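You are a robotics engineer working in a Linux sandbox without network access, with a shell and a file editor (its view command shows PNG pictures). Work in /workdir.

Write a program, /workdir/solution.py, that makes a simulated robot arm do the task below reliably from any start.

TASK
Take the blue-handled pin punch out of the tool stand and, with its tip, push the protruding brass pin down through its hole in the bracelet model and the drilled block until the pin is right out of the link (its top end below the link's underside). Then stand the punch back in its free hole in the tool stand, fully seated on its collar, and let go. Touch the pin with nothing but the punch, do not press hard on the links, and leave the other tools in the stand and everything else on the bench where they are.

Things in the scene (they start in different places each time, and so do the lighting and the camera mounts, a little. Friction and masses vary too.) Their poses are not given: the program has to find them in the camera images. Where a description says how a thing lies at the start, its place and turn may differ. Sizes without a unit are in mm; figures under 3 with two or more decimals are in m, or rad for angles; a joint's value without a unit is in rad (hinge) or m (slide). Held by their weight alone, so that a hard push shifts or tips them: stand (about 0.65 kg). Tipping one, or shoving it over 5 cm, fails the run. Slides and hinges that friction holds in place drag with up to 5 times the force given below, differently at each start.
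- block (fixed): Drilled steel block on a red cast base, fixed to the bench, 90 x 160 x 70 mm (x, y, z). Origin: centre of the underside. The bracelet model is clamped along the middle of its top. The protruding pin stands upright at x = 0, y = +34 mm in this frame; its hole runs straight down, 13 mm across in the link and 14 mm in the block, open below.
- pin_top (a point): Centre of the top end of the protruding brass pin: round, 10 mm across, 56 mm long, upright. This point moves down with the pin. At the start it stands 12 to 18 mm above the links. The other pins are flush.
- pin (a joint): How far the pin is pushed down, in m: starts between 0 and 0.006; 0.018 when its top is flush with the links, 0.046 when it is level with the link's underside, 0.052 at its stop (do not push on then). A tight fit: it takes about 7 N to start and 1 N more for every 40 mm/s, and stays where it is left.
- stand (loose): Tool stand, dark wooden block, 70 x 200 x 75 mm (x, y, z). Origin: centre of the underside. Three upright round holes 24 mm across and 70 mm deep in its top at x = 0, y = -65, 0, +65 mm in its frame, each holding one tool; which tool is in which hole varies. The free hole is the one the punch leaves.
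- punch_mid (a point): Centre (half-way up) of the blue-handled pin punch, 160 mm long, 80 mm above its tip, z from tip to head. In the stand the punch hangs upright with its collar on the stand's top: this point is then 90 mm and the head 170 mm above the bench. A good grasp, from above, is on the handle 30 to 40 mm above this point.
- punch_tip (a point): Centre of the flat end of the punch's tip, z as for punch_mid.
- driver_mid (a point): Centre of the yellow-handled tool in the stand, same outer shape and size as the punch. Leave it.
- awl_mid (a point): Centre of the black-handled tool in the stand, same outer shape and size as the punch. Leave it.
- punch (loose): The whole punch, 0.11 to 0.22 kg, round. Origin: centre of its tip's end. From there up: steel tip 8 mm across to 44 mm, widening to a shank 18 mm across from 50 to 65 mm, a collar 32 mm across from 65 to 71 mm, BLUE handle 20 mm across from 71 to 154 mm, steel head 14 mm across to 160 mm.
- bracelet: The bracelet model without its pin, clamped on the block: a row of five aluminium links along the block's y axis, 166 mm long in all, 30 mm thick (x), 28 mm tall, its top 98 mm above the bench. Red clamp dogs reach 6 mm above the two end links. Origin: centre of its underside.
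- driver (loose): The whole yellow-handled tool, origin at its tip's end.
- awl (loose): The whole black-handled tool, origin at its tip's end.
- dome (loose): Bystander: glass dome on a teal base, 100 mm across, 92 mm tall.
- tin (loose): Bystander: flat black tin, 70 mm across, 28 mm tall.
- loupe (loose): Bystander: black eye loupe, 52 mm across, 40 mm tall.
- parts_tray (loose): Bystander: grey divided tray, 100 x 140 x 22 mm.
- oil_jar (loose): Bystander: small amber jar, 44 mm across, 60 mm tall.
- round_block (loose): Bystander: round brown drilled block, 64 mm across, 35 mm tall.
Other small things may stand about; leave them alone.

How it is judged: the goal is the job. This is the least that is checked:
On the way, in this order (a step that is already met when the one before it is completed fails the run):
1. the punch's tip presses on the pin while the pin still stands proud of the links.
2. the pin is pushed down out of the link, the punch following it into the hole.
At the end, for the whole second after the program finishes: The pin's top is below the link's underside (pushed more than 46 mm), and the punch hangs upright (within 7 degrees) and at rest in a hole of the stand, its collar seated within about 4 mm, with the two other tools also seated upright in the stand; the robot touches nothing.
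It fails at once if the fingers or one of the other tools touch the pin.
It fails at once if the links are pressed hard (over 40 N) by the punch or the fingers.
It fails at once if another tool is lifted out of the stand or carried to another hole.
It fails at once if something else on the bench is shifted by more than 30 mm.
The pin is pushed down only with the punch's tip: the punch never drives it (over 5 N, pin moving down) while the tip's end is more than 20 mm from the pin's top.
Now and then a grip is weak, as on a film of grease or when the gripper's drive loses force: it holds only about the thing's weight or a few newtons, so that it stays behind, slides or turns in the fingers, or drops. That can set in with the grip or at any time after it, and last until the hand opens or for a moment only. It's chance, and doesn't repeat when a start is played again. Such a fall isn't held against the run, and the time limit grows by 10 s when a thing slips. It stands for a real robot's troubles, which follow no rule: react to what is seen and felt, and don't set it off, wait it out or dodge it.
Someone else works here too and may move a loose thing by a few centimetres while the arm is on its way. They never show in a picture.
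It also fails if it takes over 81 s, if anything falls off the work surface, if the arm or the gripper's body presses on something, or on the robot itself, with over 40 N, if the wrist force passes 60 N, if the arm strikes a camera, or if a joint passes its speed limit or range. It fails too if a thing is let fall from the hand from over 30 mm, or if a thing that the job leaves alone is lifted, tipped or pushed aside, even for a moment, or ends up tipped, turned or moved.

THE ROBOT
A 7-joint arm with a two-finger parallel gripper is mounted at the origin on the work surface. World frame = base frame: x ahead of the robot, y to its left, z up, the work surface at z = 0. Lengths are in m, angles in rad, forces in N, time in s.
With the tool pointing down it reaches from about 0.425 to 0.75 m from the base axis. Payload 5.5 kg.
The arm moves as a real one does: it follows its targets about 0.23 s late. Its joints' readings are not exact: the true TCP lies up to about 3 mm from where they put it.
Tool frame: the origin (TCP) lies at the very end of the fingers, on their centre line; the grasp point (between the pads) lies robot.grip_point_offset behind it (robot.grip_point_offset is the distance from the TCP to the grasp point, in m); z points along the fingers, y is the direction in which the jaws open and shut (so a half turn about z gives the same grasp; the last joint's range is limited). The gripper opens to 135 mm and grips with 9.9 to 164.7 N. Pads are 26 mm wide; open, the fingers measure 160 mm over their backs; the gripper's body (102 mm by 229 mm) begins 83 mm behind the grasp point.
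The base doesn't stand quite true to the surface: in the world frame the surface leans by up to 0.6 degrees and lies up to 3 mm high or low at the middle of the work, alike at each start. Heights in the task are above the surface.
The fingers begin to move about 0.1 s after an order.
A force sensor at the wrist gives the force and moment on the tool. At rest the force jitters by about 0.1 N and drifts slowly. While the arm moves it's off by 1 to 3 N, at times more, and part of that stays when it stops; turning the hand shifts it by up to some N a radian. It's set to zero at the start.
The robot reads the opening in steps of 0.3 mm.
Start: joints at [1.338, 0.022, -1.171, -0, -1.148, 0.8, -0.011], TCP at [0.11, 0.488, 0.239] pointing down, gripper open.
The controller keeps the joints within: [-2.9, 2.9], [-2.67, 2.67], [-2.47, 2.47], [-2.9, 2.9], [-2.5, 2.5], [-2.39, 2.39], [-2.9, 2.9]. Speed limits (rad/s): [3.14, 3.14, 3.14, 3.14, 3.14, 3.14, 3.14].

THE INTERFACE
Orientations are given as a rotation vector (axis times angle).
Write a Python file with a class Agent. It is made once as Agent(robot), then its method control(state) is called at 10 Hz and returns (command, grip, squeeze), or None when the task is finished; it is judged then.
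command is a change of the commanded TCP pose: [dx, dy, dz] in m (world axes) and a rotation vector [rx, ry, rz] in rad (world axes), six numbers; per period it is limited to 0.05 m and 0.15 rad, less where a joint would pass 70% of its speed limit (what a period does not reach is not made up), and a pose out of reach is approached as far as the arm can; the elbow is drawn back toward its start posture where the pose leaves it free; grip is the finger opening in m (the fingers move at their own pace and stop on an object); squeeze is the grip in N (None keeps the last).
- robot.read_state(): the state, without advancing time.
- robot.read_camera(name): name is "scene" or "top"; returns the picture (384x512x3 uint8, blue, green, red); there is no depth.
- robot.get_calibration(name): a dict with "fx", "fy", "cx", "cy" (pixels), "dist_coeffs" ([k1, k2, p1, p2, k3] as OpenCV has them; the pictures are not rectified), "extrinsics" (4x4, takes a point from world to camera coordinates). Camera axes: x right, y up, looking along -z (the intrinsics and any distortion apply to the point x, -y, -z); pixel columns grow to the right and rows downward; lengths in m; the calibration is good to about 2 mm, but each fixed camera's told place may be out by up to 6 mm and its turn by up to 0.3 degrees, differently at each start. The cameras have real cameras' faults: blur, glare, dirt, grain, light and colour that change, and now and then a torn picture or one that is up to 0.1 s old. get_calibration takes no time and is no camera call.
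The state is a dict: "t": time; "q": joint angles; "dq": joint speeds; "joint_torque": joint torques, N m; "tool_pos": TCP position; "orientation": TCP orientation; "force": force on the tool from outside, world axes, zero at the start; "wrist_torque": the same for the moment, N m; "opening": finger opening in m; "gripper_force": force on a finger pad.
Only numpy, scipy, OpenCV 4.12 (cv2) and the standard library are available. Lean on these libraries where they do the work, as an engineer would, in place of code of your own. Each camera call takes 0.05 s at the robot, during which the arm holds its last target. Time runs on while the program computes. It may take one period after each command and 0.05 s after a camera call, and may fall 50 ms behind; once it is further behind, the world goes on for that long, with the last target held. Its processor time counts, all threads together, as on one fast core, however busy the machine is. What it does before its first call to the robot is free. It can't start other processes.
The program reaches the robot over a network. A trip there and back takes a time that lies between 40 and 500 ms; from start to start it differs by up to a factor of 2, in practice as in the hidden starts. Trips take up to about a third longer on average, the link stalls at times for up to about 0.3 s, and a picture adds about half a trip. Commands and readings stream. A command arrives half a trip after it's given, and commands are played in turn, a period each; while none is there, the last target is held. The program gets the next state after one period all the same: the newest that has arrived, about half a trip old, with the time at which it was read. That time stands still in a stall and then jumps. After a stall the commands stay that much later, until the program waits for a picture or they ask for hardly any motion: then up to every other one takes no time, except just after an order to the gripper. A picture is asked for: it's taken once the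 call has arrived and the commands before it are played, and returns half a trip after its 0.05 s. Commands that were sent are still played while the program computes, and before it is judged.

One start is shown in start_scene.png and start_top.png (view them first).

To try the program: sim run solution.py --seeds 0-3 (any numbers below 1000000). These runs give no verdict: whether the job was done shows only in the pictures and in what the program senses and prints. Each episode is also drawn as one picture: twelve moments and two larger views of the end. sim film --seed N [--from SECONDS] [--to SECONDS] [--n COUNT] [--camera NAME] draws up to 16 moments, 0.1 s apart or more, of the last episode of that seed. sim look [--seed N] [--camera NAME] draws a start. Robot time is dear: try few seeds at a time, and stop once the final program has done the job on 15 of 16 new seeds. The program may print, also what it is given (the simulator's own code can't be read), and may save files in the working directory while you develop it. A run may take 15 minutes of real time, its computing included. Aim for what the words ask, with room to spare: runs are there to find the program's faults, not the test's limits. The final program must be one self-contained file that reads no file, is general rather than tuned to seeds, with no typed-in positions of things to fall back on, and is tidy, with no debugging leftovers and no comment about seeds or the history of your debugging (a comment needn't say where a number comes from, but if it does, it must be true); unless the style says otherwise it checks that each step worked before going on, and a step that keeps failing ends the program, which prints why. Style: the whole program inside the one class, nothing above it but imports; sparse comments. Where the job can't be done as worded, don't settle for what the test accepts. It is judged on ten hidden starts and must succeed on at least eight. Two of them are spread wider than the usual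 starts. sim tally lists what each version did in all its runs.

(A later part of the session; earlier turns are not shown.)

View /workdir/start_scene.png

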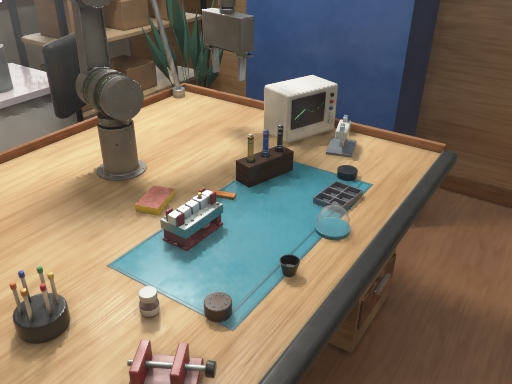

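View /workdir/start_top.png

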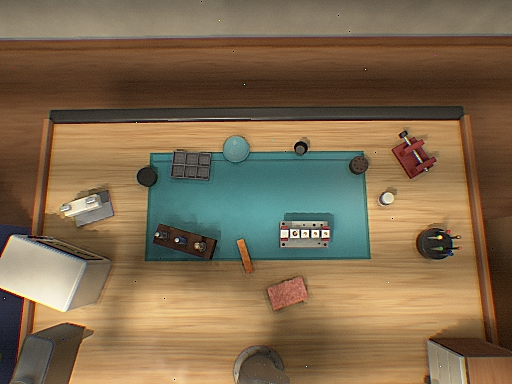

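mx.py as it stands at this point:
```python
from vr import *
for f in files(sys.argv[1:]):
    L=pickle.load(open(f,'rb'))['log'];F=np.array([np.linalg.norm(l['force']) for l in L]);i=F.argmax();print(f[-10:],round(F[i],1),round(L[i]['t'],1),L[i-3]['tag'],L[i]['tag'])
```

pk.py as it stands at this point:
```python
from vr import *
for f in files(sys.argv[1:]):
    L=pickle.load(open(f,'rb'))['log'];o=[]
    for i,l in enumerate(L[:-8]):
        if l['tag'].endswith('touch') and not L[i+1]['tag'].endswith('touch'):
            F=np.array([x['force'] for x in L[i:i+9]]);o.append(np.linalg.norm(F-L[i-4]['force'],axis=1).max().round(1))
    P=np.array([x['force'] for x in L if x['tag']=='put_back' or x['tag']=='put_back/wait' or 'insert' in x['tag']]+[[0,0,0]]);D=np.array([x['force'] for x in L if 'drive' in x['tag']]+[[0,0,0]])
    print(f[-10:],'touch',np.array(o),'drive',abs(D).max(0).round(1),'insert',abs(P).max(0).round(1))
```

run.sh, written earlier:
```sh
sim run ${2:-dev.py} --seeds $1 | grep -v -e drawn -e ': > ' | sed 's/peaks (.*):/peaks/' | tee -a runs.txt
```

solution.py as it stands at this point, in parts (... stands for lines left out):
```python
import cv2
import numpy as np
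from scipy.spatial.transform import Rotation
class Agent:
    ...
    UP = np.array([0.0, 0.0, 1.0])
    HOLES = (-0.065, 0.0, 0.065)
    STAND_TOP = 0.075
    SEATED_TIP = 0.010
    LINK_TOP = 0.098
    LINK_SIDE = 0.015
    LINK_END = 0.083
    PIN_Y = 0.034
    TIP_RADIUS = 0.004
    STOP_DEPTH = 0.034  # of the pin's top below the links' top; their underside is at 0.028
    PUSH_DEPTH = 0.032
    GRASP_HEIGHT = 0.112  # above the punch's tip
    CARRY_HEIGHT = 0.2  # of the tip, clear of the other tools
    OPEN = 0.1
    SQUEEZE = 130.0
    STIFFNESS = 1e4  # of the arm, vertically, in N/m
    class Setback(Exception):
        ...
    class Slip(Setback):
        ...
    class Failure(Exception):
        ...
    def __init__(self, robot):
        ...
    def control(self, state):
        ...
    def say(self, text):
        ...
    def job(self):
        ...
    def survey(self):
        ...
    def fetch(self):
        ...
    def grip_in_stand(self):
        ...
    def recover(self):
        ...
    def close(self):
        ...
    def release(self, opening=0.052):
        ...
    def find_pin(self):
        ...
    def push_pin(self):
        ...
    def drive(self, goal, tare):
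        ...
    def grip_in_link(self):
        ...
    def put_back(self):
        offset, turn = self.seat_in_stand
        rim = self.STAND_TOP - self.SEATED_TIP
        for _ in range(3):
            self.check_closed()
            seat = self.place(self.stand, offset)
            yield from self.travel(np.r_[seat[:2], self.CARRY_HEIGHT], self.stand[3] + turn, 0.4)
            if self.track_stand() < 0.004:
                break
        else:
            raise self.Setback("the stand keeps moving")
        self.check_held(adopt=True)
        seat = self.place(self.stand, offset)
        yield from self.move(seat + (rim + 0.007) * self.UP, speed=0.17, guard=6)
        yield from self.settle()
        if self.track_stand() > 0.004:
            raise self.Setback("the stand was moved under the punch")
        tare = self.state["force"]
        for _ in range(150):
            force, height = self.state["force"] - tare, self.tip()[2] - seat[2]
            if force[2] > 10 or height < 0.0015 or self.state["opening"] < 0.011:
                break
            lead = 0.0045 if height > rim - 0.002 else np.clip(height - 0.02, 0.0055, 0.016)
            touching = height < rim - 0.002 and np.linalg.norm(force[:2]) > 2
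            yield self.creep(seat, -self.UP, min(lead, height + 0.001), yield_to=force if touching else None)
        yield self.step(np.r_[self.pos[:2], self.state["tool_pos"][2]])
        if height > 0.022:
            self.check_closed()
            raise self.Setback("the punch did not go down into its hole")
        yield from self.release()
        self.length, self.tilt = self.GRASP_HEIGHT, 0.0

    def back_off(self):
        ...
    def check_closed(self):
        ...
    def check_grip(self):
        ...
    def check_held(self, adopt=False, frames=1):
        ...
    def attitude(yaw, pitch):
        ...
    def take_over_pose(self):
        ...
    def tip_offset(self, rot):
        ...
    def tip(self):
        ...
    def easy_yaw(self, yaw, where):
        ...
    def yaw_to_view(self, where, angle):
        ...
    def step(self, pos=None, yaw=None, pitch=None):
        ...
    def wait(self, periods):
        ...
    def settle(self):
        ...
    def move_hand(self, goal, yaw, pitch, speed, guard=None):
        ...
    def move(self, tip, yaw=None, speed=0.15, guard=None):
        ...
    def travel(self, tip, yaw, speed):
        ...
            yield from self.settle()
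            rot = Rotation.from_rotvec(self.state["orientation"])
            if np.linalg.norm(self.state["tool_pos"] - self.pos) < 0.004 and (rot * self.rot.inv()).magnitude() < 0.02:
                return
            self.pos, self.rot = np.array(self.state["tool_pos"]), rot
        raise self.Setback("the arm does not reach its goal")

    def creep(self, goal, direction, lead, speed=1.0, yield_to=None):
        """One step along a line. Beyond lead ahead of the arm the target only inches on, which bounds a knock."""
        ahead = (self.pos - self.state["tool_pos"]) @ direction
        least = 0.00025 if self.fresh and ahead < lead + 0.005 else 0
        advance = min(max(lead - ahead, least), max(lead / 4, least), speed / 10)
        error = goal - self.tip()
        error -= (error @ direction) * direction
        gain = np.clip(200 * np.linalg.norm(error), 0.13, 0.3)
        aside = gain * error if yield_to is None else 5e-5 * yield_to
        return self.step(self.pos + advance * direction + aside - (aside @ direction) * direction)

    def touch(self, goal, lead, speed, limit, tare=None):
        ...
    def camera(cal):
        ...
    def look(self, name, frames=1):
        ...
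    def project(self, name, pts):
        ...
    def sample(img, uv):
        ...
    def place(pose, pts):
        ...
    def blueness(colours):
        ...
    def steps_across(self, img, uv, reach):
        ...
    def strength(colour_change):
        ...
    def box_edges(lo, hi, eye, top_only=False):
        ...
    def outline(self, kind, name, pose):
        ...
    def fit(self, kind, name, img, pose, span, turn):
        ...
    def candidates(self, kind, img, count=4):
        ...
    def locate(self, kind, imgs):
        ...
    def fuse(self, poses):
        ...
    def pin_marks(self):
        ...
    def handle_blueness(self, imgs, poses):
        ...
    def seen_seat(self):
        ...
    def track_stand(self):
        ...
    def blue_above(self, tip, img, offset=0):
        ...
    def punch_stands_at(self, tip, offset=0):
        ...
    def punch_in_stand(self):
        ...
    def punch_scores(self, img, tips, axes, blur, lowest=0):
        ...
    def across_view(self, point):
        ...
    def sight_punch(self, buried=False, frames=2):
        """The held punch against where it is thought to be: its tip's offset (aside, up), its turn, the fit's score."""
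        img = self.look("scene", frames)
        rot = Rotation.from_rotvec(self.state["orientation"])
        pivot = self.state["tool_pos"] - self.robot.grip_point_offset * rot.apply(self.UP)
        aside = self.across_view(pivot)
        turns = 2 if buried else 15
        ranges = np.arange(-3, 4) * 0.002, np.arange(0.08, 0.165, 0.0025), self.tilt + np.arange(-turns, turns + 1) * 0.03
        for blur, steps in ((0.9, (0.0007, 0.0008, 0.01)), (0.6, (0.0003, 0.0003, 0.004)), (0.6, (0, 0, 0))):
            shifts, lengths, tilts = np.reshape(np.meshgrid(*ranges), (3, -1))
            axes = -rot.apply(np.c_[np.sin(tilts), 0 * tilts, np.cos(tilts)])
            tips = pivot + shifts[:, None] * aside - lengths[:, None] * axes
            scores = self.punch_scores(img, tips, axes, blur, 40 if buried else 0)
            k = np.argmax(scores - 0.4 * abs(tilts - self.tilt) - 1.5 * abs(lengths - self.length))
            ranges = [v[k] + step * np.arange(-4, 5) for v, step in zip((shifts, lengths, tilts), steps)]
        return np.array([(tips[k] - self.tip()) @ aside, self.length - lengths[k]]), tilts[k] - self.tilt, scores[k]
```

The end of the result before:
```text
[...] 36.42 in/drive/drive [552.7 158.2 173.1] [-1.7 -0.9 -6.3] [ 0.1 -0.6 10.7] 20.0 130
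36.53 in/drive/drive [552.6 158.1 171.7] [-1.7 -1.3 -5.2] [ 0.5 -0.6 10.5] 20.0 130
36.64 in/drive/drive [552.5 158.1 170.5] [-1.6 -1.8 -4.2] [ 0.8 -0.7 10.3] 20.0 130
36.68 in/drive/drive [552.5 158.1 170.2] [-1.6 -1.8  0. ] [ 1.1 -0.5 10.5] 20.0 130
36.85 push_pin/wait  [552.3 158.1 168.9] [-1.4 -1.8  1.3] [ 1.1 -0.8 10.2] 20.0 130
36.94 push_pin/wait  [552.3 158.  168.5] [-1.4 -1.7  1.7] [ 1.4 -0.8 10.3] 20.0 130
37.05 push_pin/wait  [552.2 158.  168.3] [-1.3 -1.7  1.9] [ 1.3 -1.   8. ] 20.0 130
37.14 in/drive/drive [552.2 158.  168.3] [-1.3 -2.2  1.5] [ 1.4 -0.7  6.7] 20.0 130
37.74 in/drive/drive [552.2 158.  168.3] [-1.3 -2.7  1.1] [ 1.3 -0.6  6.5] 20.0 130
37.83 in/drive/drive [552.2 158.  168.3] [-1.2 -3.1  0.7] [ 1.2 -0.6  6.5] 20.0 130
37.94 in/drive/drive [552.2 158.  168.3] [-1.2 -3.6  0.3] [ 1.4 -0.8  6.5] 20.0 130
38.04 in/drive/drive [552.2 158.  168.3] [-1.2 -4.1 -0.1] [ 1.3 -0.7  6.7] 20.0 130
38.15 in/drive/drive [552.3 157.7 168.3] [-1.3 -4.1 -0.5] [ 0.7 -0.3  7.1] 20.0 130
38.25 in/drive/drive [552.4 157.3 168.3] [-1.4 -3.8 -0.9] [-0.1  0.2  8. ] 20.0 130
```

```bash
cd /workdir; python3 - <<'E'
s=open('solution.py').read()
def rep(a,b):
    global s
    assert s.count(a)==1,(a,s.count(a));s=s.replace(a,b)
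rep('''        error = goal - self.tip()
        error -= (error @ direction) * direction
        gain = np.clip(200 * np.linalg.norm(error), 0.13, 0.3)
        aside = gain * error if yield_to is None else 5e-5 * yield_to
''','''        aside = 0.15 * (goal - self.tip()) if yield_to is None else 5e-5 * yield_to
''')
rep('''            yield self.creep(seat, -self.UP, min(lead, height + 0.001), yield_to=force if touching else None)
        yield self.step(np.r_[self.pos[:2], self.state["tool_pos"][2]])
''','''            speed = 0.005 if height < 0.009 else 0.05
            yield self.creep(seat, -self.UP, min(lead, height + 0.001), speed, force if touching else None)
        yield self.step(np.r_[self.pos[:2], self.state["tool_pos"][2] + 0.002 * (force[2] > 6)])
''')
rep("if force[2] > 10 or height < 0.0015","if force[2] > (6 if height < 0.009 else 10) or height < 0.002")
rep("lead, speed=1.0, yield_to=None","lead, speed, yield_to=None")
open('solution.py','w').write(s)
E
sed -n 1,420p solution.py; awk 'length>120' solution.py; wc -l solution.py
```

```text
import cv2
import numpy as np
from scipy.spatial.transform import Rotation


class Agent:
    """Finds the stand and the block by sight and the pin's hole by touch, drives the pin out, returns the punch.

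    The job is a generator that yields one command a period. Poses on the bench are (x, y, z, yaw).
    """

    UP = np.array([0.0, 0.0, 1.0])
    HOLES = (-0.065, 0.0, 0.065)
    STAND_TOP = 0.075
    SEATED_TIP = 0.010
    LINK_TOP = 0.098
    LINK_SIDE = 0.015
    LINK_END = 0.083
    PIN_Y = 0.034
    TIP_RADIUS = 0.004
    STOP_DEPTH = 0.034  # of the pin's top below the links' top; their underside is at 0.028
    PUSH_DEPTH = 0.032
    GRASP_HEIGHT = 0.112  # above the punch's tip
    CARRY_HEIGHT = 0.2  # of the tip, clear of the other tools
    OPEN = 0.1
    SQUEEZE = 130.0
    STIFFNESS = 1e4  # of the arm, vertically, in N/m

    class Setback(Exception):
        """A step did not work and may be tried again."""

    class Slip(Setback):
        """The punch has to be gripped anew."""

    class Failure(Exception):
        """The job cannot go on."""

    def __init__(self, robot):
        cv2.setNumThreads(1)
        self.robot = robot
        self.cams = {name: self.camera(robot.get_calibration(name)) for name in ("scene", "top")}
        self.background = {}
        self.state = self.pos = self.rot = self.yaw = self.pitch = None
        self.fresh = True
        self.grip = self.OPEN
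        self.stand = self.stand_seen = self.hole = self.handle_blue = self.seat_in_stand = None
        self.block = self.mouth = self.drag = None
        self.pixel_offset = self.sighting = None
        self.holding = self.weak = self.lost = self.pushed = False
        self.length, self.tilt = self.GRASP_HEIGHT, 0.0  # the tip's distance from the grasp point; turn in the jaws
        self.plan = self.job()

    def control(self, state):
        self.fresh = self.state is None or state["t"] > self.state["t"]
        self.state = state
        try:
            command = next(self.plan, None)
        except self.Failure as failure:
            self.say(f"giving up: {failure}")
            return None
        return None if command is None else (command, self.grip, self.SQUEEZE)

    def say(self, text):
        print(f"{self.state['t']:5.1f} s: {text}")

    # ---- The job

    def job(self):
        self.take_over_pose()
        for attempt in range(6):
            try:
                if attempt:
                    yield from self.back_off()
                if self.stand is None:
                    self.survey()
                if self.holding:
                    self.check_held(adopt=True)
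                elif self.lost:
                    yield from self.recover()
                if not self.pushed:
                    if self.holding and self.weak:
                        yield from self.put_back()
                    if not self.holding:
                        yield from self.fetch()
                    yield from self.find_pin()
                    yield from self.push_pin()
                if self.holding:
                    yield from self.put_back()
                yield from self.back_off()
                if not self.punch_in_stand():
                    raise self.Failure("the punch is not seen in its hole")
                self.say("done: the pin is out and the punch is back in the stand")
                return
            except self.Setback as setback:
                self.say(setback)
                self.weak |= isinstance(setback, self.Slip)
        yield from self.back_off()
        raise self.Failure("the steps above keep failing")

    def survey(self):
        imgs = self.background = {name: self.look(name, 2) for name in self.cams}
        stand, block = self.locate("stand", imgs), self.locate("block", imgs)
        blue = self.handle_blueness(imgs, stand)
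        if np.diff(np.sort(blue))[-1] < 0.1:
            raise self.Setback("no tool is clearly the blue one")
        self.hole = self.HOLES[blue.argmax()]
        self.block = self.fuse(block)
        marks = self.sample(imgs["top"], self.project("top", self.place(block["top"], self.pin_marks())))
        if marks[0].mean() > marks[1].mean() + 0.03:
            self.block[3] += np.pi
        self.stand = self.fuse(stand)
        self.stand_seen, _ = self.fit("stand", "scene", imgs["scene"], stand["scene"], 0.004, 0.04)
        self.handle_blue = self.blue_above(self.seen_seat(), imgs["scene"])

    def fetch(self):
        self.length, self.tilt = self.GRASP_HEIGHT, 0.0
        seat = lambda: self.place(self.stand, [0, self.hole, self.SEATED_TIP])
        if np.linalg.norm(self.tip() - seat()) > 0.05:
            self.grip = self.OPEN
            for _ in range(3):
                yaw = self.easy_yaw(self.stand[3] - np.pi / 2, self.stand)
                yield from self.travel(seat() + 0.085 * self.UP, yaw, 0.46)
                if self.track_stand() < 0.005:
                    break
            else:
                raise self.Setback("the stand keeps moving")
        for _ in range(4):
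            yield from self.move(seat(), speed=0.14, guard=8)
            yield from self.settle()
            if self.track_stand() > 0.005:
                raise self.Setback("the stand was moved under the hand")
            try:
                yield from self.grip_in_stand()
                break
            except self.Slip as slip:
                self.say(slip)
                yield from self.release()
        else:
            raise self.Setback("no firm grip on the punch")
        yield from self.move(np.r_[self.tip()[:2], self.CARRY_HEIGHT], speed=0.22)
        yield from self.wait(2)
        self.check_closed()

    def grip_in_stand(self):
        """Grips, notes where the seated punch is for the arm and the camera, and tries the grip against the collar."""
        tare = self.state["force"]
        yield from self.close()
        self.track_stand()
        tip = self.tip()
        self.pixel_offset = self.project("scene", self.seen_seat()) - self.project("scene", tip)
        self.seat_in_stand = self.place(np.r_[0, 0, 0, -self.stand[3]], tip - self.stand[:3]), self.yaw - self.stand[3]
        if (yield from self.touch(tip - 0.003 * self.UP, 0.0025, 0.005, 7, tare)) is None:
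            raise self.Slip("the fingers slide on the handle")

    def recover(self):
        """Looks for a punch that has left the fingers, and takes it again if it stands in the link's hole."""
        self.grip, self.lost = self.OPEN, False
        if self.punch_in_stand():
            return
        if not (self.pushed and self.punch_stands_at(self.mouth - self.STOP_DEPTH * self.UP, self.pixel_offset)):
            raise self.Failure("the punch has fallen, and cannot be taken up lying")
        yield from self.grip_in_link()

    def close(self):
        self.grip = 0.0
        for _ in range(15):
            yield self.step()
            if self.state["gripper_force"] > 0.8 * self.SQUEEZE:
                break
        yield from self.wait(1)
        if not 0.016 < self.state["opening"] < 0.023:
            yield from self.release()
            raise self.Setback("the fingers did not close on the handle")
        self.holding, self.weak, self.lost = True, False, False

    def release(self, opening=0.052):
        self.grip, self.holding = opening, False
        for _ in range(15):
            yield self.step()
            if self.state["opening"] > opening - 0.004:
                break

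    def find_pin(self):
        """Feels the bracelet's side, end and top with the tip, and stops over the pin."""
        block = self.block.copy()
        across, along = self.place(np.r_[0, 0, 0, block[3]], np.eye(3)[:2])
        at = lambda x, y, z: self.place(block, [x, y, self.LINK_TOP + z])
        sign = 1 if across @ (self.cams["scene"]["eye"] - block[:3]) > 0 else -1
        side, end = sign * (self.LINK_SIDE + self.TIP_RADIUS), self.LINK_END + self.TIP_RADIUS
        gap = 0.014
        yaw = self.yaw_to_view(block, np.pi / 4)  # so that a turn of the punch in the jaws shows
        yield from self.travel(at(side + sign * gap, self.PIN_Y, 0.035), yaw, 0.4)
        before = self.check_held()

        for x, y, outward in ((side, self.PIN_Y, sign * across), (0, end, along)):
            face = at(x, y, -0.011)
            yield from self.move(face + gap * outward + 0.028 * self.UP)
            yield from self.move(face + gap * outward, speed=0.08, guard=6)
            contact = yield from self.touch(face - 0.012 * outward, 0.0045, 0.008, 1.5)
            if contact is None:
                raise self.Slip("the tip did not feel the bracelet")
            block[:3] += ((contact - face) @ outward + 0.0003) * outward
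            yield from self.move(contact + 0.006 * outward + 0.028 * self.UP)

        yield from self.move(at(0, 0.066, 0.01))
        contact = yield from self.touch(at(0, 0.066, -0.01), 0.003, 0.004, 2)
        if contact is None:
            raise self.Slip("the tip did not feel the top of the links")
        block[2] += contact[2] - at(0, 0, 0)[2]
        yield from self.move(at(0, 0.06, 0.03))
        yield from self.move(at(0, self.PIN_Y, 0.032))
        yield from self.move(at(0, self.PIN_Y, 0.025))
        yield from self.settle()
        self.sighting = self.check_held()
        if np.any(abs(self.sighting - before) > (0.002, 0.003)):
            self.sighting = self.check_held(frames=3)
        if np.any(abs(self.sighting - before) > (0.002, 0.003)):
            raise self.Setback("the punch shifted in the fingers while feeling for the hole")
        self.mouth = at(0, self.PIN_Y, 0)

    def push_pin(self):
        tare, depth = self.state["force"], self.PUSH_DEPTH
        for attempt in range(5):
            blocked, sagged = yield from self.drive(self.mouth - depth * self.UP, tare)
            yield from self.wait(3)
            self.check_closed()
            slid = self.sight_punch(buried=True)[0][1] - self.sighting[1]
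            slipped = abs(slid) > 0.004 or sagged
            if slipped:
                self.say(f"the punch slid about {slid * 1000:.0f} mm in the fingers")
                self.length -= slid
                self.weak = True
            at_stop = blocked and self.mouth[2] - self.tip()[2] > self.STOP_DEPTH - (0.01 if self.weak else 0.004)
            if at_stop or not (blocked or self.weak or self.drag is None):
                break
            if self.weak or not blocked:
                depth = self.STOP_DEPTH + 0.008  # the depth is in doubt, so feel for the stop
                if blocked:
                    self.drag = None
            elif attempt == 0:
                self.say("the punch is blocked: centring it again")
                yield from self.move(np.r_[self.mouth[:2], self.tip()[2] + 0.005])
                yield from self.settle()
            else:
                raise self.Setback("the punch was blocked before the pin was out")
        else:
            raise self.Slip("the pin could not be driven home")
        self.pushed = True
        self.say("the pin is out")
        if self.weak:
            yield from self.grip_in_link()
        else:
            yield from self.move(self.mouth + 0.01 * self.UP, speed=0.1)

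    def drive(self, goal, tare):
        """Pushes down to the goal. Returns whether the force rose above the pin's drag, and whether it sagged."""
        recent, sagged, pauses = [], False, 0
        for _ in range(250):
            tip, force = self.tip(), self.state["force"][2] - tare[2]
            recent = recent[-4:] + [(tip[2], force)]
            heights, forces = np.transpose(recent)
            moving = heights[0] - heights[-1] > 0.0012
            if self.drag is None and moving and forces.min() > 6:
                self.drag = np.median(forces)
            if self.drag and moving and forces[0] > 0.9 * self.drag and force < 0.6 * self.drag:
                sagged = True
            blocked = force > (40 if self.drag is None else self.drag + 7)
            if blocked or tip[2] < goal[2] + 0.0008:
                break
            height = tip[2] - self.mouth[2]
            near_rim, near_stop = -0.001 < height < 0.005, height < (0.009 if self.weak else 0.005) - self.STOP_DEPTH
            lead, speed = (0.0028, 0.004) if near_rim or near_stop else (0.0055, 0.012)
            if self.drag is None and force > 15:
                lead, speed = 0.0028, 0.003
            if 0.001 < height < 0.008 and np.linalg.norm((goal - tip)[:2]) > 0.0012 and pauses < 25:
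                speed, pauses = 0, pauses + 1
            load = np.clip(force, 0, self.drag or 40)
            yield self.creep(goal, -self.UP, min(lead, tip[2] - goal[2] + 0.0015) + load / self.STIFFNESS, speed)
        else:
            raise self.Setback("the push does not get on")
        yield self.step(np.r_[self.pos[:2], self.state["tool_pos"][2] + 0.002 * blocked])
        return blocked, sagged

    def grip_in_link(self):
        """Takes the punch afresh where it stands, perhaps leaning, on the pin in the link's hole."""
        yield from self.release(self.OPEN)
        self.length, self.tilt, self.lost = self.GRASP_HEIGHT, 0.0, True
        foot = self.mouth - self.STOP_DEPTH * self.UP
        # With the jaws along the line of sight, they take up the part of the lean that the camera cannot see.
        yield from self.move(foot + 0.035 * self.UP, self.yaw_to_view(foot, np.pi / 2), guard=8)
        yield from self.settle()
        aside = self.across_view(foot)
        shifts, leans = np.reshape(np.meshgrid(np.arange(-7, 8) * 0.001, np.arange(-25, 26) * 0.01), (2, -1, 1))
        tips, axes = foot + shifts * aside, np.cos(leans) * self.UP + np.sin(leans) * aside
        k = self.punch_scores(self.look("scene", 2), tips, axes, 0.7, 40).argmax()
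        self.tilt = -np.arcsin(axes[k] @ self.rot.apply([1, 0, 0]))
        yield from self.move_hand(tips[k] - self.tip_offset(self.rot), self.yaw, 0.0, 0.1, guard=8)
        yield from self.settle()
        yield from self.close()
        yield from self.move(self.mouth + 0.03 * self.UP, speed=0.08)
        yield from self.settle()
        self.check_held(adopt=True)

    def put_back(self):
        offset, turn = self.seat_in_stand
        rim = self.STAND_TOP - self.SEATED_TIP
        for _ in range(3):
            self.check_closed()
            seat = self.place(self.stand, offset)
            yield from self.travel(np.r_[seat[:2], self.CARRY_HEIGHT], self.stand[3] + turn, 0.4)
            if self.track_stand() < 0.004:
                break
        else:
            raise self.Setback("the stand keeps moving")
        self.check_held(adopt=True)
        seat = self.place(self.stand, offset)
        yield from self.move(seat + (rim + 0.007) * self.UP, speed=0.17, guard=6)
        yield from self.settle()
        if self.track_stand() > 0.004:
            raise self.Setback("the stand was moved under the punch")
        tare = self.state["force"]
        for _ in range(150):
            force, height = self.state["force"] - tare, self.tip()[2] - seat[2]
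            if force[2] > (6 if height < 0.009 else 10) or height < 0.002 or self.state["opening"] < 0.011:
                break
            lead = 0.0045 if height > rim - 0.002 else np.clip(height - 0.02, 0.0055, 0.016)
            touching = height < rim - 0.002 and np.linalg.norm(force[:2]) > 2
            speed = 0.005 if height < 0.009 else 0.05
            yield self.creep(seat, -self.UP, min(lead, height + 0.001), speed, force if touching else None)
        yield self.step(np.r_[self.pos[:2], self.state["tool_pos"][2] + 0.002 * (force[2] > 6)])
        if height > 0.022:
            self.check_closed()
            raise self.Setback("the punch did not go down into its hole")
        yield from self.release()
        self.length, self.tilt = self.GRASP_HEIGHT, 0.0

    def back_off(self):
        """Rises straight up, clear of everything on the bench."""
        rise = (self.CARRY_HEIGHT if self.holding else self.SEATED_TIP + 0.085) - self.tip()[2]
        if rise > 0.003:
            yield from self.move_hand(self.pos + rise * self.UP, self.yaw, self.pitch, 0.2)
        yield from self.settle()

    # ---- Checks on the grip

    def check_closed(self):
        if self.holding and self.state["opening"] < 0.011:
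            self.holding, self.lost = False, True
            raise self.Setback("the punch has left the fingers")

    def check_grip(self):
        self.check_closed()
        if self.state["gripper_force"] < 0.6 * self.SQUEEZE:
            raise self.Slip("the grip has lost its force")

    def check_held(self, adopt=False, frames=1):
        """Looks at the punch in the fingers, and takes over its new place there if it has slid or turned."""
        self.check_closed()
        shows = abs(self.rot.apply([1, 0, 0]) @ self.across_view(self.pos))
        for frames in (frames, 3):
            sighting, tilt, score = self.sight_punch(frames=frames)
            if abs(sighting[1]) < 0.007 and abs(tilt) * shows < 0.035:
                return sighting
        self.check_closed()
        if score < 0.45:
            self.say("the punch cannot be made out: going by feel")
            return np.zeros(2)
        self.length -= sighting[1]
        self.tilt += tilt if abs(tilt) * shows > 0.02 else 0
        text = f"the punch slid {sighting[1] * 1000:.0f} mm and turned {np.degrees(tilt):.0f} degrees in the fingers"
        if not adopt:
            raise self.Slip(text)
        self.say(text)

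    # ---- Motion

    @staticmethod
    def attitude(yaw, pitch):
        return Rotation.from_euler("ZXY", [yaw, np.pi, pitch])

    def take_over_pose(self):
        self.pos = np.array(self.state["tool_pos"])
        self.yaw = np.arctan2(self.pos[1], self.pos[0]) - self.state["q"][6] - np.pi
        self.pitch = 0.0
        self.rot = Rotation.from_rotvec(self.state["orientation"])

    def tip_offset(self, rot):
        """From the TCP to the punch's tip."""
        down = np.array([np.sin(self.tilt), 0, np.cos(self.tilt)])
        return rot.apply(self.length * down - self.robot.grip_point_offset * self.UP)

    def tip(self):
        return self.state["tool_pos"] + self.tip_offset(Rotation.from_rotvec(self.state["orientation"]))

    def easy_yaw(self, yaw, where):
        """The equal grasp, a half turn apart, that is nearest and leaves the last joint room."""
        options = yaw + np.pi * np.arange(-3, 3)
        last_joint = np.arctan2(where[1], where[0]) - options - np.pi
        return min(options[abs(last_joint) < 2.6], key=lambda option: abs(option - self.yaw))

    def yaw_to_view(self, where, angle):
        """The yaw at which the pads' width lies at this angle to the scene camera's line of sight."""
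        view = self.cams["scene"]["eye"] - where[:3]
        return self.easy_yaw(np.arctan2(view[1], view[0]) - angle, where)

    def step(self, pos=None, yaw=None, pitch=None):
        pos = self.pos if pos is None else pos
        if yaw is not None:
            self.yaw, self.pitch = yaw, pitch
        rot = self.attitude(self.yaw, self.pitch)
        command = np.r_[pos - self.pos, (rot * self.rot.inv()).as_rotvec()]
        self.pos, self.rot = pos, rot
        return command

    def wait(self, periods):
        for _ in range(periods):
            yield self.step()

    def settle(self):
        yield from self.wait(2)
        """How well the punch matches, for each tip and direction: by its edges, by being new in the picture, by colour."""
        ranges = np.arange(-3, 4) * 0.002, np.arange(0.08, 0.165, 0.0025), self.tilt + np.arange(-turns, turns + 1) * 0.03
734 solution.py
```

```bash
cd /workdir; python3 - <<'E'
s=open('solution.py').read()
def rep(a,b):
    global s
    assert s.count(a)==1,(a,s.count(a));s=s.replace(a,b)
rep("slipped = abs(slid) > 0.004 or sagged","slipped = sagged or not -0.005 < slid < 0.003")
rep("# of the arm, vertically, in N/m","# of the arm, vertically, roughly, in N/m")
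rep("+ 0.0003) * outward\n","+ 0.0003) * outward  # the pads give a little\n")
rep('"""How well the punch matches, for each tip and direction: by its edges, by being new in the picture, by colour."""','"""How well a punch fits at each tip and direction: by edges, by being new in the picture, by colour."""')
rep('''        turns = 2 if buried else 15
        ranges = np.arange(-3, 4) * 0.002, np.arange(0.08, 0.165, 0.0025), self.tilt + np.arange(-turns, turns + 1) * 0.03
''','''        turns = 0.03 * (np.arange(-2, 3) if buried else np.arange(-15, 16))
        ranges = np.arange(-3, 4) * 0.002, np.arange(0.08, 0.165, 0.0025), self.tilt + turns
''')
rep('''    def push_pin(self):
''','''    def push_pin(self):
        """Drives the pin to just short of its stop, then checks that the punch has not slid in the fingers."""
''')
open('solution.py','w').write(s)
E
sed -n 420,500p solution.py; sh run.sh 100-107 solution.py
```

```text
    def settle(self):
        yield from self.wait(2)
        for _ in range(15):
            near = np.linalg.norm(self.state["tool_pos"] - self.pos) < 0.0025
            if near and np.abs(self.state["dq"]).max() < 0.02:
                return
            yield self.step()

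    def move_hand(self, goal, yaw, pitch, speed, guard=None):
        """A smooth move, on an arc round the base."""
        polar = lambda p: np.array([np.hypot(p[0], p[1]), np.arctan2(p[1], p[0]), p[2]])
        start, end = np.r_[polar(self.pos), self.yaw, self.pitch], np.r_[polar(goal), yaw, pitch]
        change = end - start
        distance = np.linalg.norm(change[:3] * (1, max(start[0], end[0]), 1))
        turn = max(np.hypot(change[3], change[4]), abs(change[3] - change[1]))
        periods = max(2, int(np.ceil(10 * max(1.57 * distance / speed, np.sqrt(6 * distance), 1.4 * turn))))
        tare = self.state["force"]
        for i in range(1, periods + 1):
            if guard and self.state["force"][2] - tare[2] > guard:
                yield self.step(self.state["tool_pos"] + 0.003 * self.UP)
                raise self.Setback("met something on the way down")
            radius, angle, z, a, b = start + change * (1 - np.cos(np.pi * i / periods)) / 2
            yield self.step(np.array([radius * np.cos(angle), radius * np.sin(angle), z]), a, b)

    def move(self, tip, yaw=None, speed=0.15, guard=None):
        """Brings the punch's tip to a point, with the punch upright."""
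        yaw = self.yaw if yaw is None else yaw
        goal = tip - self.tip_offset(self.attitude(yaw, -self.tilt))
        yield from self.move_hand(goal, yaw, -self.tilt, speed, guard)

    def travel(self, tip, yaw, speed):
        """Goes over everything on the bench to a point, and makes up any motion that the controller cut short."""
        start = self.pos + self.tip_offset(self.rot)
        if np.linalg.norm((start - tip)[:2]) > 0.08:
            height = self.CARRY_HEIGHT if self.holding else 0.16
            if self.holding and start[2] < height - 0.01:
                yield from self.move(np.r_[start[:2], height], speed=0.22)
            yield from self.move(np.r_[tip[:2], height], yaw, speed)
        for _ in range(3):
            yield from self.move(tip, yaw, 0.2)
            yield from self.settle()
            rot = Rotation.from_rotvec(self.state["orientation"])
            if np.linalg.norm(self.state["tool_pos"] - self.pos) < 0.004 and (rot * self.rot.inv()).magnitude() < 0.02:
                return
            self.pos, self.rot = np.array(self.state["tool_pos"]), rot
        raise self.Setback("the arm does not reach its goal")

    def creep(self, goal, direction, lead, speed, yield_to=None):
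        """One step along a line. Beyond lead ahead of the arm the target only inches on, which bounds a knock."""
        ahead = (self.pos - self.state["tool_pos"]) @ direction
        least = 0.00025 if self.fresh and ahead < lead + 0.005 else 0
        advance = min(max(lead - ahead, least), max(lead / 4, least), speed / 10)
        aside = 0.15 * (goal - self.tip()) if yield_to is None else 5e-5 * yield_to
        return self.step(self.pos + advance * direction + aside - (aside @ direction) * direction)

    def touch(self, goal, lead, speed, limit, tare=None):
        """Creeps toward the goal; returns where the tip met something, or None."""
        direction = goal - self.pos - self.tip_offset(self.rot)
        direction /= np.linalg.norm(direction)
        if tare is None:
            yield from self.settle()
            tare = self.state["force"]
            yield self.step(self.pos + 0.6 * lead * direction)
        for _ in range(100):
            self.check_grip()
            tip = self.tip()
            if (tare - self.state["force"]) @ direction > limit:
                yield self.step(self.state["tool_pos"] - 0.002 * direction)
                return tip
            if (goal - tip) @ direction < 0:
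                break
            yield self.creep(goal, direction, lead, speed)
        return None

    # ---- Vision

    @staticmethod
    def camera(cal):
        K = np.array([[cal["fx"], 0, cal["cx"]], [0, cal["fy"], cal["cy"]], [0, 0, 1.0]])
        E = np.asarray(cal["extrinsics"], float)
        maps = cv2.initUndistortRectifyMap(K, np.asarray(cal["dist_coeffs"], float), None, K, (512, 384), cv2.CV_32FC1)
seed 100: ran (57.28 s, 1.82 s of it while the program computed)
  peaks {'wrist_N': 26.75, 'joint_speed': 0.22}
  printed:
     40.0 s: the pin is out
     55.9 s: done: the pin is out and the punch is back in the stand
seed 101: ran (59.07 s, 1.87 s of it while the program computed)
  peaks {'wrist_N': 23.68, 'joint_speed': 0.3}
  printed:
     42.9 s: the pin is out
     57.7 s: done: the pin is out and the punch is back in the stand
seed 102: ran (51.18 s, 1.83 s of it while the program computed)
  peaks {'wrist_N': 17.83, 'joint_speed': 0.29}
  printed:
     35.9 s: the pin is out
     49.8 s: done: the pin is out and the punch is back in the stand
seed 103: ran (59.63 s, 1.88 s of it while the program computed)
  peaks {'wrist_N': 17.67, 'joint_speed': 0.27}
  printed:
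     41.6 s: the pin is out
     58.3 s: done: the pin is out and the punch is back in the stand
seed 104: ran (51.16 s, 1.88 s of it while the program computed)
  peaks {'wrist_N': 20.96, 'joint_speed': 0.24}
  printed:
     35.4 s: the pin is out
     49.8 s: done: the pin is out and the punch is back in the stand
seed 105: ran (52.2 s, 1.84 s of it while the program computed)
  peaks {'wrist_N': 26.12, 'joint_speed': 0.31}
  printed:
     36.3 s: the pin is out
     50.8 s: done: the pin is out and the punch is back in the stand
seed 106: ran (56.98 s, 1.88 s of it while the program computed)
  peaks {'wrist_N': 37.78, 'joint_speed': 0.25}
  printed:
     40.8 s: the pin is out
     55.6 s: done: the pin is out and the punch is back in the stand
seed 107: ran (51.66 s, 1.84 s of it while the program computed)
  peaks {'wrist_N': 20.41, 'joint_speed': 0.31}
  printed:
     36.2 s: the pin is out
     50.3 s: done: the pin is out and the punch is back in the stand
8 run
```

```bash
cd /workdir; cat solution.py hooks.py > dev.py; sh run.sh 106 dev.py; python3 mx.py -1; python3 pk.py $(seq -26 -1) | cut -c1-60
```

```text
seed 106: ran (56.44 s, 1.9 s of it while the program computed)
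  peaks {'wrist_N': 33.82, 'joint_speed': 0.25}
  printed:
     15.7 s:   sight [-1.3  2.5] tilt 0.2 score 1.36
     32.0 s:   sight [-0.1  2. ] tilt -1.1 score 1.13
     32.0 s:   pin corr [ 1.1 -0.9 -2.5]
     39.4 s:   drive (np.False_, False) drag 9.1 depth 32.0 rim err [-0.2  0.1]
     40.3 s:   sight [-0.7  0.8] tilt 0.0 score 1.24
     40.3 s: the pin is out
     44.6 s:   sight [-2.8 -0.5] tilt -2.9 score 0.81
     55.1 s:   stands 0.21 of 0.26
     55.1 s: done: the pin is out and the punch is back in the stand
    /workdir/log/r1799224398766932689.pkl drag 9.087562646225972
1 run
932689.pkl 34.1 11.3 fetch/grip_in_stand/touch fetch/move/move_hand
359157.pkl touch [22.5  6.3 12.1 15. ] drive [ 2.4  2.1 10.9
413070.pkl touch [ 9.2  8.2 10.7 10.5] drive [2.2 1.2 9.2] i
775906.pkl touch [19.3  5.6  9.3 13.7] drive [ 2.8  1.1 11. 
220771.pkl touch [16.9  7.2  7.8 13.2] drive [ 2.9  1.3 10.9
033177.pkl touch [10.5  6.9 10.3 12.5  6.5  6.2 12.6] drive 
422284.pkl touch [ 2.4  8.6  8.4 29.6  3.8  5.4  5.4  5.   0
135919.pkl touch [ 9.1  6.7  5.8  9.1  3.8  5.1  8.1  8.4  0
657994.pkl touch [ 2.1 12.3  6.9  8.3 10.2  5.5  4.4  7.7  7
741344.pkl touch [25.8  7.  13.7 12.2 10.9  5.   7.6  4.9  0
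290582.pkl touch [12.9  4.9 10.5  9.3] drive [ 2.9  1.1 19.3
387247.pkl touch [ 4.6 25.8  7.5  9.4 13.7] drive [ 4.5  2.2
910310.pkl touch [19.5  6.6  7.6 14.1] drive [1.7 1.7 7.7] i
715644.pkl touch [26.8  5.4  1. ] drive [0 0 0] insert [0.6 
793332.pkl touch [ 9.8  4.4  2.4 12.6  5.8  8.3 10.4] drive 
996214.pkl touch [17.4  7.7  7.9 10.6] drive [ 1.8  2.8 11. 
151213.pkl touch [18.7  7.   1.7  8.2  6.7  9.8 11. ] drive 
444422.pkl touch [10.  11.5  6.6  9.9 11. ] drive [ 2.4  1.3
535462.pkl touch [27.5  6.1  8.9 16.1] drive [ 3.3  1.5 10.5
221106.pkl touch [10.3  5.8  9.4  7.4] drive [ 2.8  1.7 10.6
224604.pkl touch [25.5  6.2  2.7 14.6  6.5  7.2 15. ] drive 
867263.pkl touch [16.4  6.8  9.  17.8] drive [ 1.2  0.9 18.5
851179.pkl touch [28.   7.4  9.  21.4] drive [ 2.9  0.6 18.6
282856.pkl touch [10.8  6.4  8.5  8.4] drive [ 2.9  2.8 11.3
823715.pkl touch [24.6  5.9 11.7 10.6] drive [ 3.   1.  17.5
399631.pkl touch [15.6  6.3 11.5  6.5] drive [ 2.9  9.4 20.1
932689.pkl touch [35.3  7.9 12.1 14.9] drive [1.9 1.6 8.2] i
```

```bash
cd /workdir; sh run.sh 108-115 solution.py; python3 - <<'E'
import cv2,glob,os,numpy as np
o=[]
for s in range(100,116):
    fs=sorted(glob.glob('/workdir/pics/film_*_%d.png'%s),key=os.path.getmtime)
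    im=cv2.imread(fs[0])[675:,600:][90:340,120:450];im=cv2.resize(im,None,fx=1.45,fy=1.45,interpolation=cv2.INTER_CUBIC);cv2.putText(im,str(s),(5,22),0,.7,(0,0,255),2);o.append(im)
cv2.imwrite('/workdir/a.png',np.vstack([np.hstack(o[i:i+4]) for i in range(0,16,4)]))
E
```

View /workdir/a.png

```text
seed 108: ran (54.68 s, 1.78 s of it while the program computed)
  peaks {'wrist_N': 14.82, 'joint_speed': 0.24}
  printed:
     38.2 s: the pin is out
     53.3 s: done: the pin is out and the punch is back in the stand
seed 109: ran (55.82 s, 1.82 s of it while the program computed)
  peaks {'wrist_N': 11.43, 'joint_speed': 0.23}
  printed:
     40.0 s: the pin is out
     54.5 s: done: the pin is out and the punch is back in the stand
seed 110: ran (55.04 s, 1.81 s of it while the program computed)
  peaks {'wrist_N': 16.65, 'joint_speed': 0.26}
  printed:
     39.6 s: the pin is out
     53.7 s: done: the pin is out and the punch is back in the stand
seed 111: ran (73.46 s, 2.53 s of it while the program computed)
  peaks {'wrist_N': 21.82, 'joint_speed': 0.3}
  printed:
     16.0 s: the punch slid -8 mm and turned -1 degrees in the fingers
     57.9 s: the pin is out
     72.1 s: done: the pin is out and the punch is back in the stand
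seed 112: ran (56.8 s, 2.08 s of it while the program computed)
  peaks {'wrist_N': 19.46, 'joint_speed': 0.29}
  printed:
      9.4 s: the grip has lost its force
     40.3 s: the pin is out
     55.4 s: done: the pin is out and the punch is back in the stand
seed 113: ran (67.61 s, 1.9 s of it while the program computed)
  peaks {'wrist_N': 24.96, 'joint_speed': 0.34}
  printed:
     40.4 s: the punch slid about 3 mm in the fingers
     43.6 s: the pin is out
     66.2 s: done: the pin is out and the punch is back in the stand
seed 114: ran (52.58 s, 2.03 s of it while the program computed)
  peaks {'wrist_N': 20.8, 'joint_speed': 0.33}
  printed:
      8.2 s: the grip has lost its force
     37.7 s: the pin is out
     51.2 s: done: the pin is out and the punch is back in the stand
seed 115: ran (53.14 s, 1.79 s of it while the program computed)
  peaks {'wrist_N': 21.76, 'joint_speed': 0.34}
  printed:
     37.5 s: the pin is out
     51.8 s: done: the pin is out and the punch is back in the stand
8 run
```

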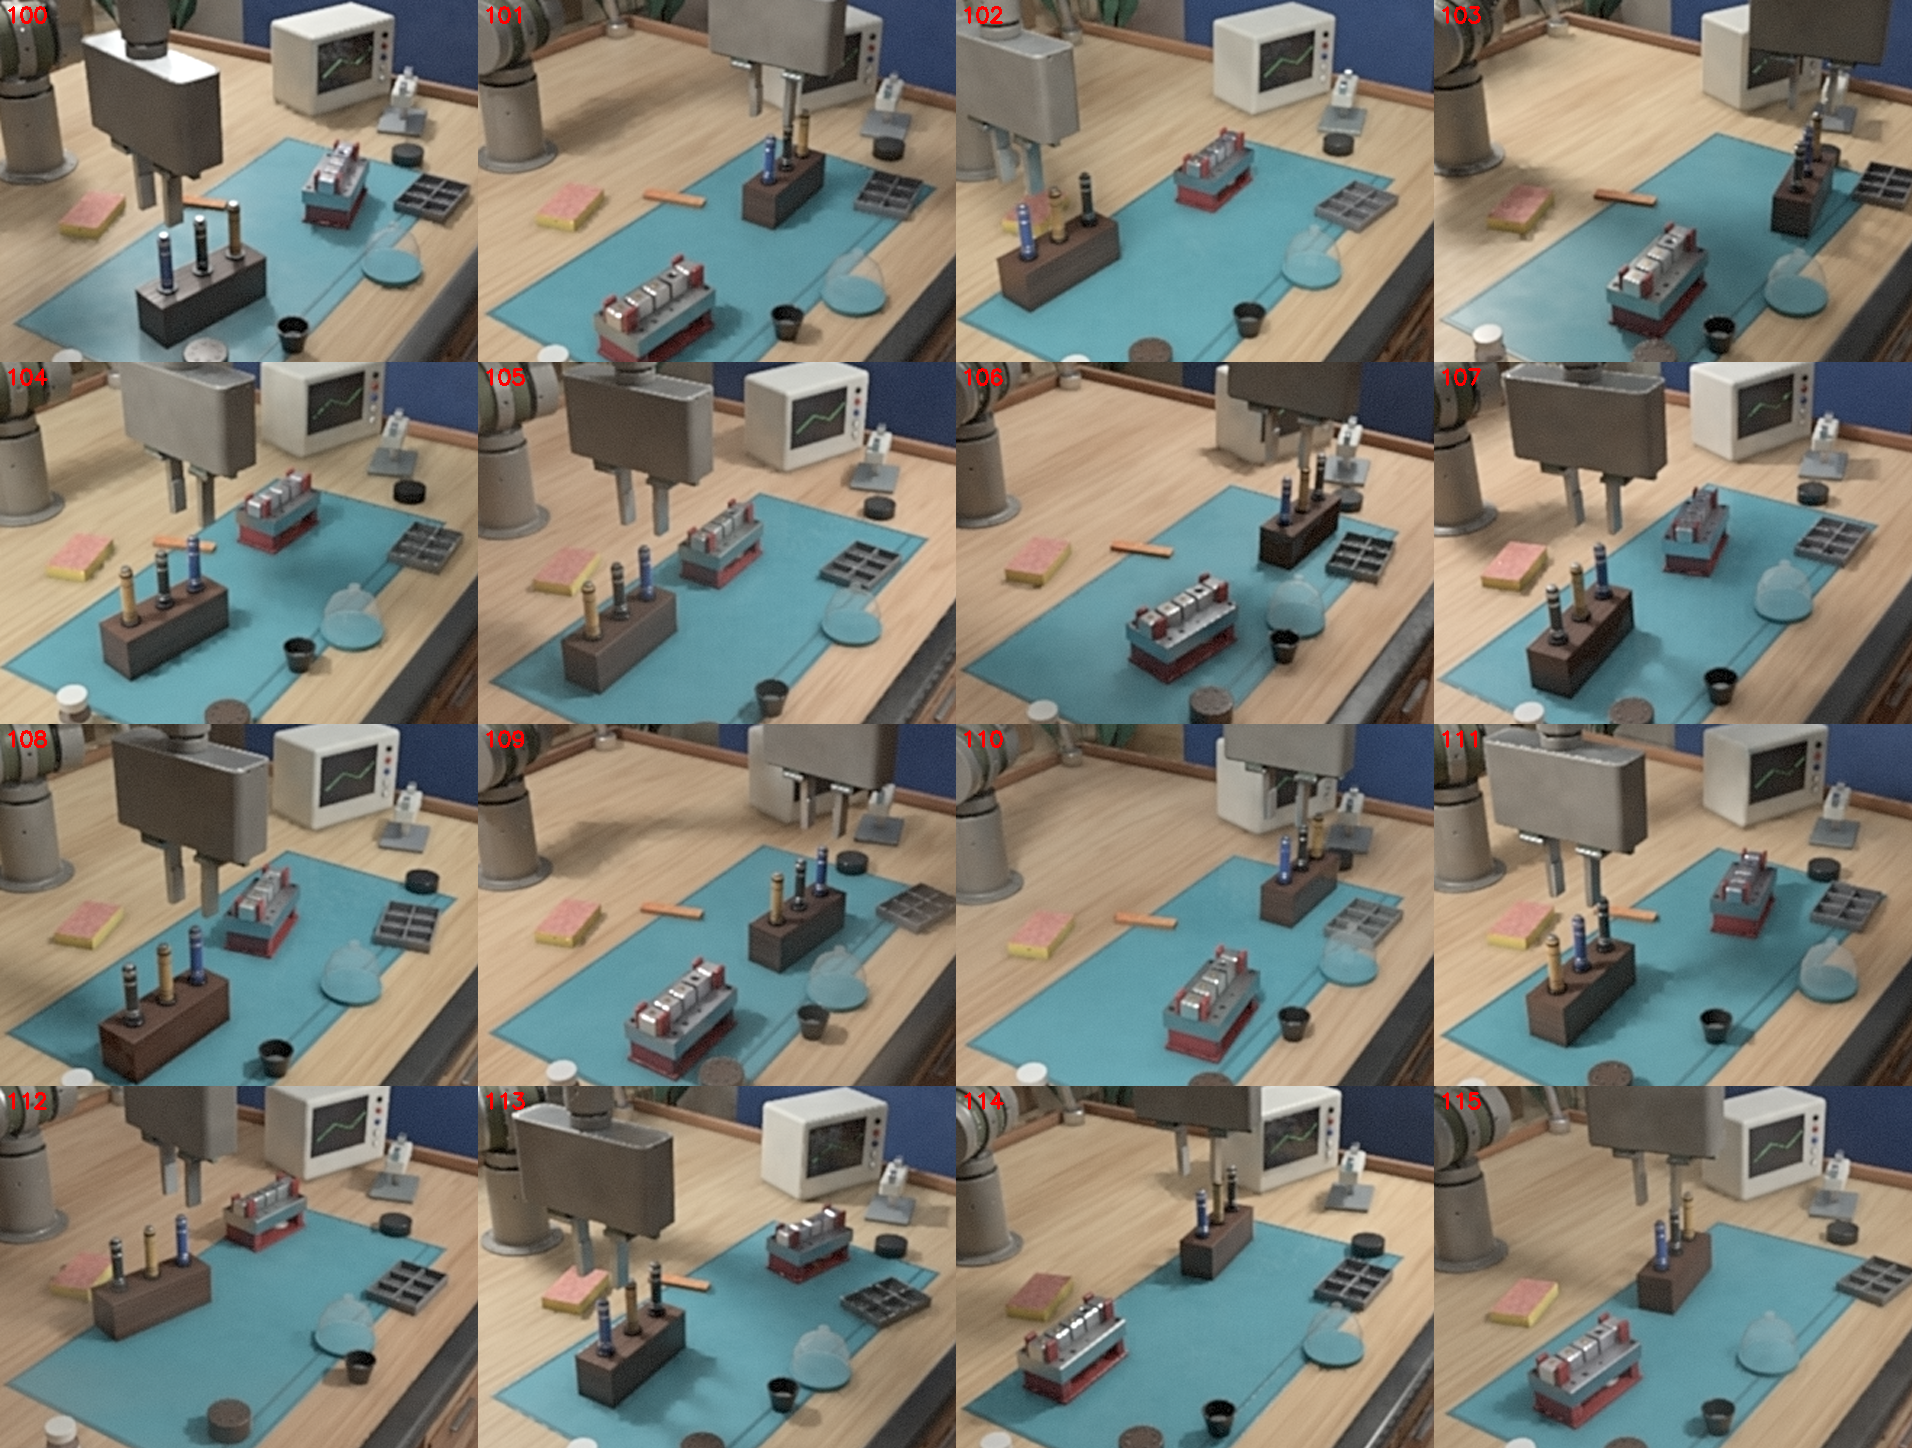

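```bash
cd /workdir; sim tally solution.py; sim tally | tail -25; awk 'length>120' solution.py; grep -n -i -E "seed|pickle|open\(|dbg" solution.py; mkdir -p scratch; mv $(ls *.py *.sh | grep -v solution.py) a.png b.png m_*.png runs.txt data log marks scratch/; rm -rf __pycache__; ls
```

```text
versions 1-4: 27 runs
version 5, dev.py: 9 runs, on seeds 4,10-17; peak wrist force 27 N, highest fall 0 mm, largest shift of a thing to be left alone 2 mm
version 6, fault.py: 1 runs, on seeds 20; peak wrist force 60 N, highest fall 0 mm, largest shift of a thing to be left alone 0 mm
version 7, dev.py: 1 runs, on seeds 20; peak wrist force 11 N, highest fall 0 mm, largest shift of a thing to be left alone 0 mm
version 8, fault.py: 4 runs, on seeds 20-23; peak wrist force 28 N, highest fall 0 mm, largest shift of a thing to be left alone 0 mm
version 9, fault.py: 4 runs, on seeds 24-27; peak wrist force 32 N, highest fall 285 mm, largest shift of a thing to be left alone 3 mm
version 10, fault.py: 4 runs, on seeds 28-31; peak wrist force 19 N, highest fall 0 mm, largest shift of a thing to be left alone 2 mm
version 11, fault.py: 2 runs, on seeds 32-33; peak wrist force 26 N, highest fall 0 mm, largest shift of a thing to be left alone 1 mm
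version 12, fault.py: 2 runs, on seeds 34-35; peak wrist force 27 N, highest fall 0 mm, largest shift of a thing to be left alone 0 mm
version 13, fault.py: 3 runs, on seeds 35-37; peak wrist force 40 N, highest fall 0 mm, largest shift of a thing to be left alone 5 mm
version 14, fault.py: 1 runs, on seeds 32; peak wrist force 26 N, highest fall 0 mm, largest shift of a thing to be left alone 2 mm
version 15, solution.py as it stands: 16 runs, on seeds 100-115; peak wrist force 38 N, highest fall 1 mm, largest shift of a thing to be left alone 2 mm
version 16, dev.py: 1 runs, on seeds 106; peak wrist force 34 N, highest fall 0 mm, largest shift of a thing to be left alone 0 mm
versions 1-4: 27 runs
version 5, dev.py: 9 runs, on seeds 4,10-17; peak wrist force 27 N, highest fall 0 mm, largest shift of a thing to be left alone 2 mm
version 6, fault.py: 1 runs, on seeds 20; peak wrist force 60 N, highest fall 0 mm, largest shift of a thing to be left alone 0 mm
version 7, dev.py: 1 runs, on seeds 20; peak wrist force 11 N, highest fall 0 mm, largest shift of a thing to be left alone 0 mm
version 8, fault.py: 4 runs, on seeds 20-23; peak wrist force 28 N, highest fall 0 mm, largest shift of a thing to be left alone 0 mm
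version 9, fault.py: 4 runs, on seeds 24-27; peak wrist force 32 N, highest fall 285 mm, largest shift of a thing to be left alone 3 mm
version 10, fault.py: 4 runs, on seeds 28-31; peak wrist force 19 N, highest fall 0 mm, largest shift of a thing to be left alone 2 mm
version 11, fault.py: 2 runs, on seeds 32-33; peak wrist force 26 N, highest fall 0 mm, largest shift of a thing to be left alone 1 mm
version 12, fault.py: 2 runs, on seeds 34-35; peak wrist force 27 N, highest fall 0 mm, largest shift of a thing to be left alone 0 mm
version 13, fault.py: 3 runs, on seeds 35-37; peak wrist force 40 N, highest fall 0 mm, largest shift of a thing to be left alone 5 mm
version 14, fault.py: 1 runs, on seeds 32; peak wrist force 26 N, highest fall 0 mm, largest shift of a thing to be left alone 2 mm
version 15, solution.py as it stands: 16 runs, on seeds 100-115; peak wrist force 38 N, highest fall 1 mm, largest shift of a thing to be left alone 2 mm
version 16, dev.py: 1 runs, on seeds 106; peak wrist force 34 N, highest fall 0 mm, largest shift of a thing to be left alone 0 mm
pics
scratch
solution.py
start_scene.png
start_top.png
```

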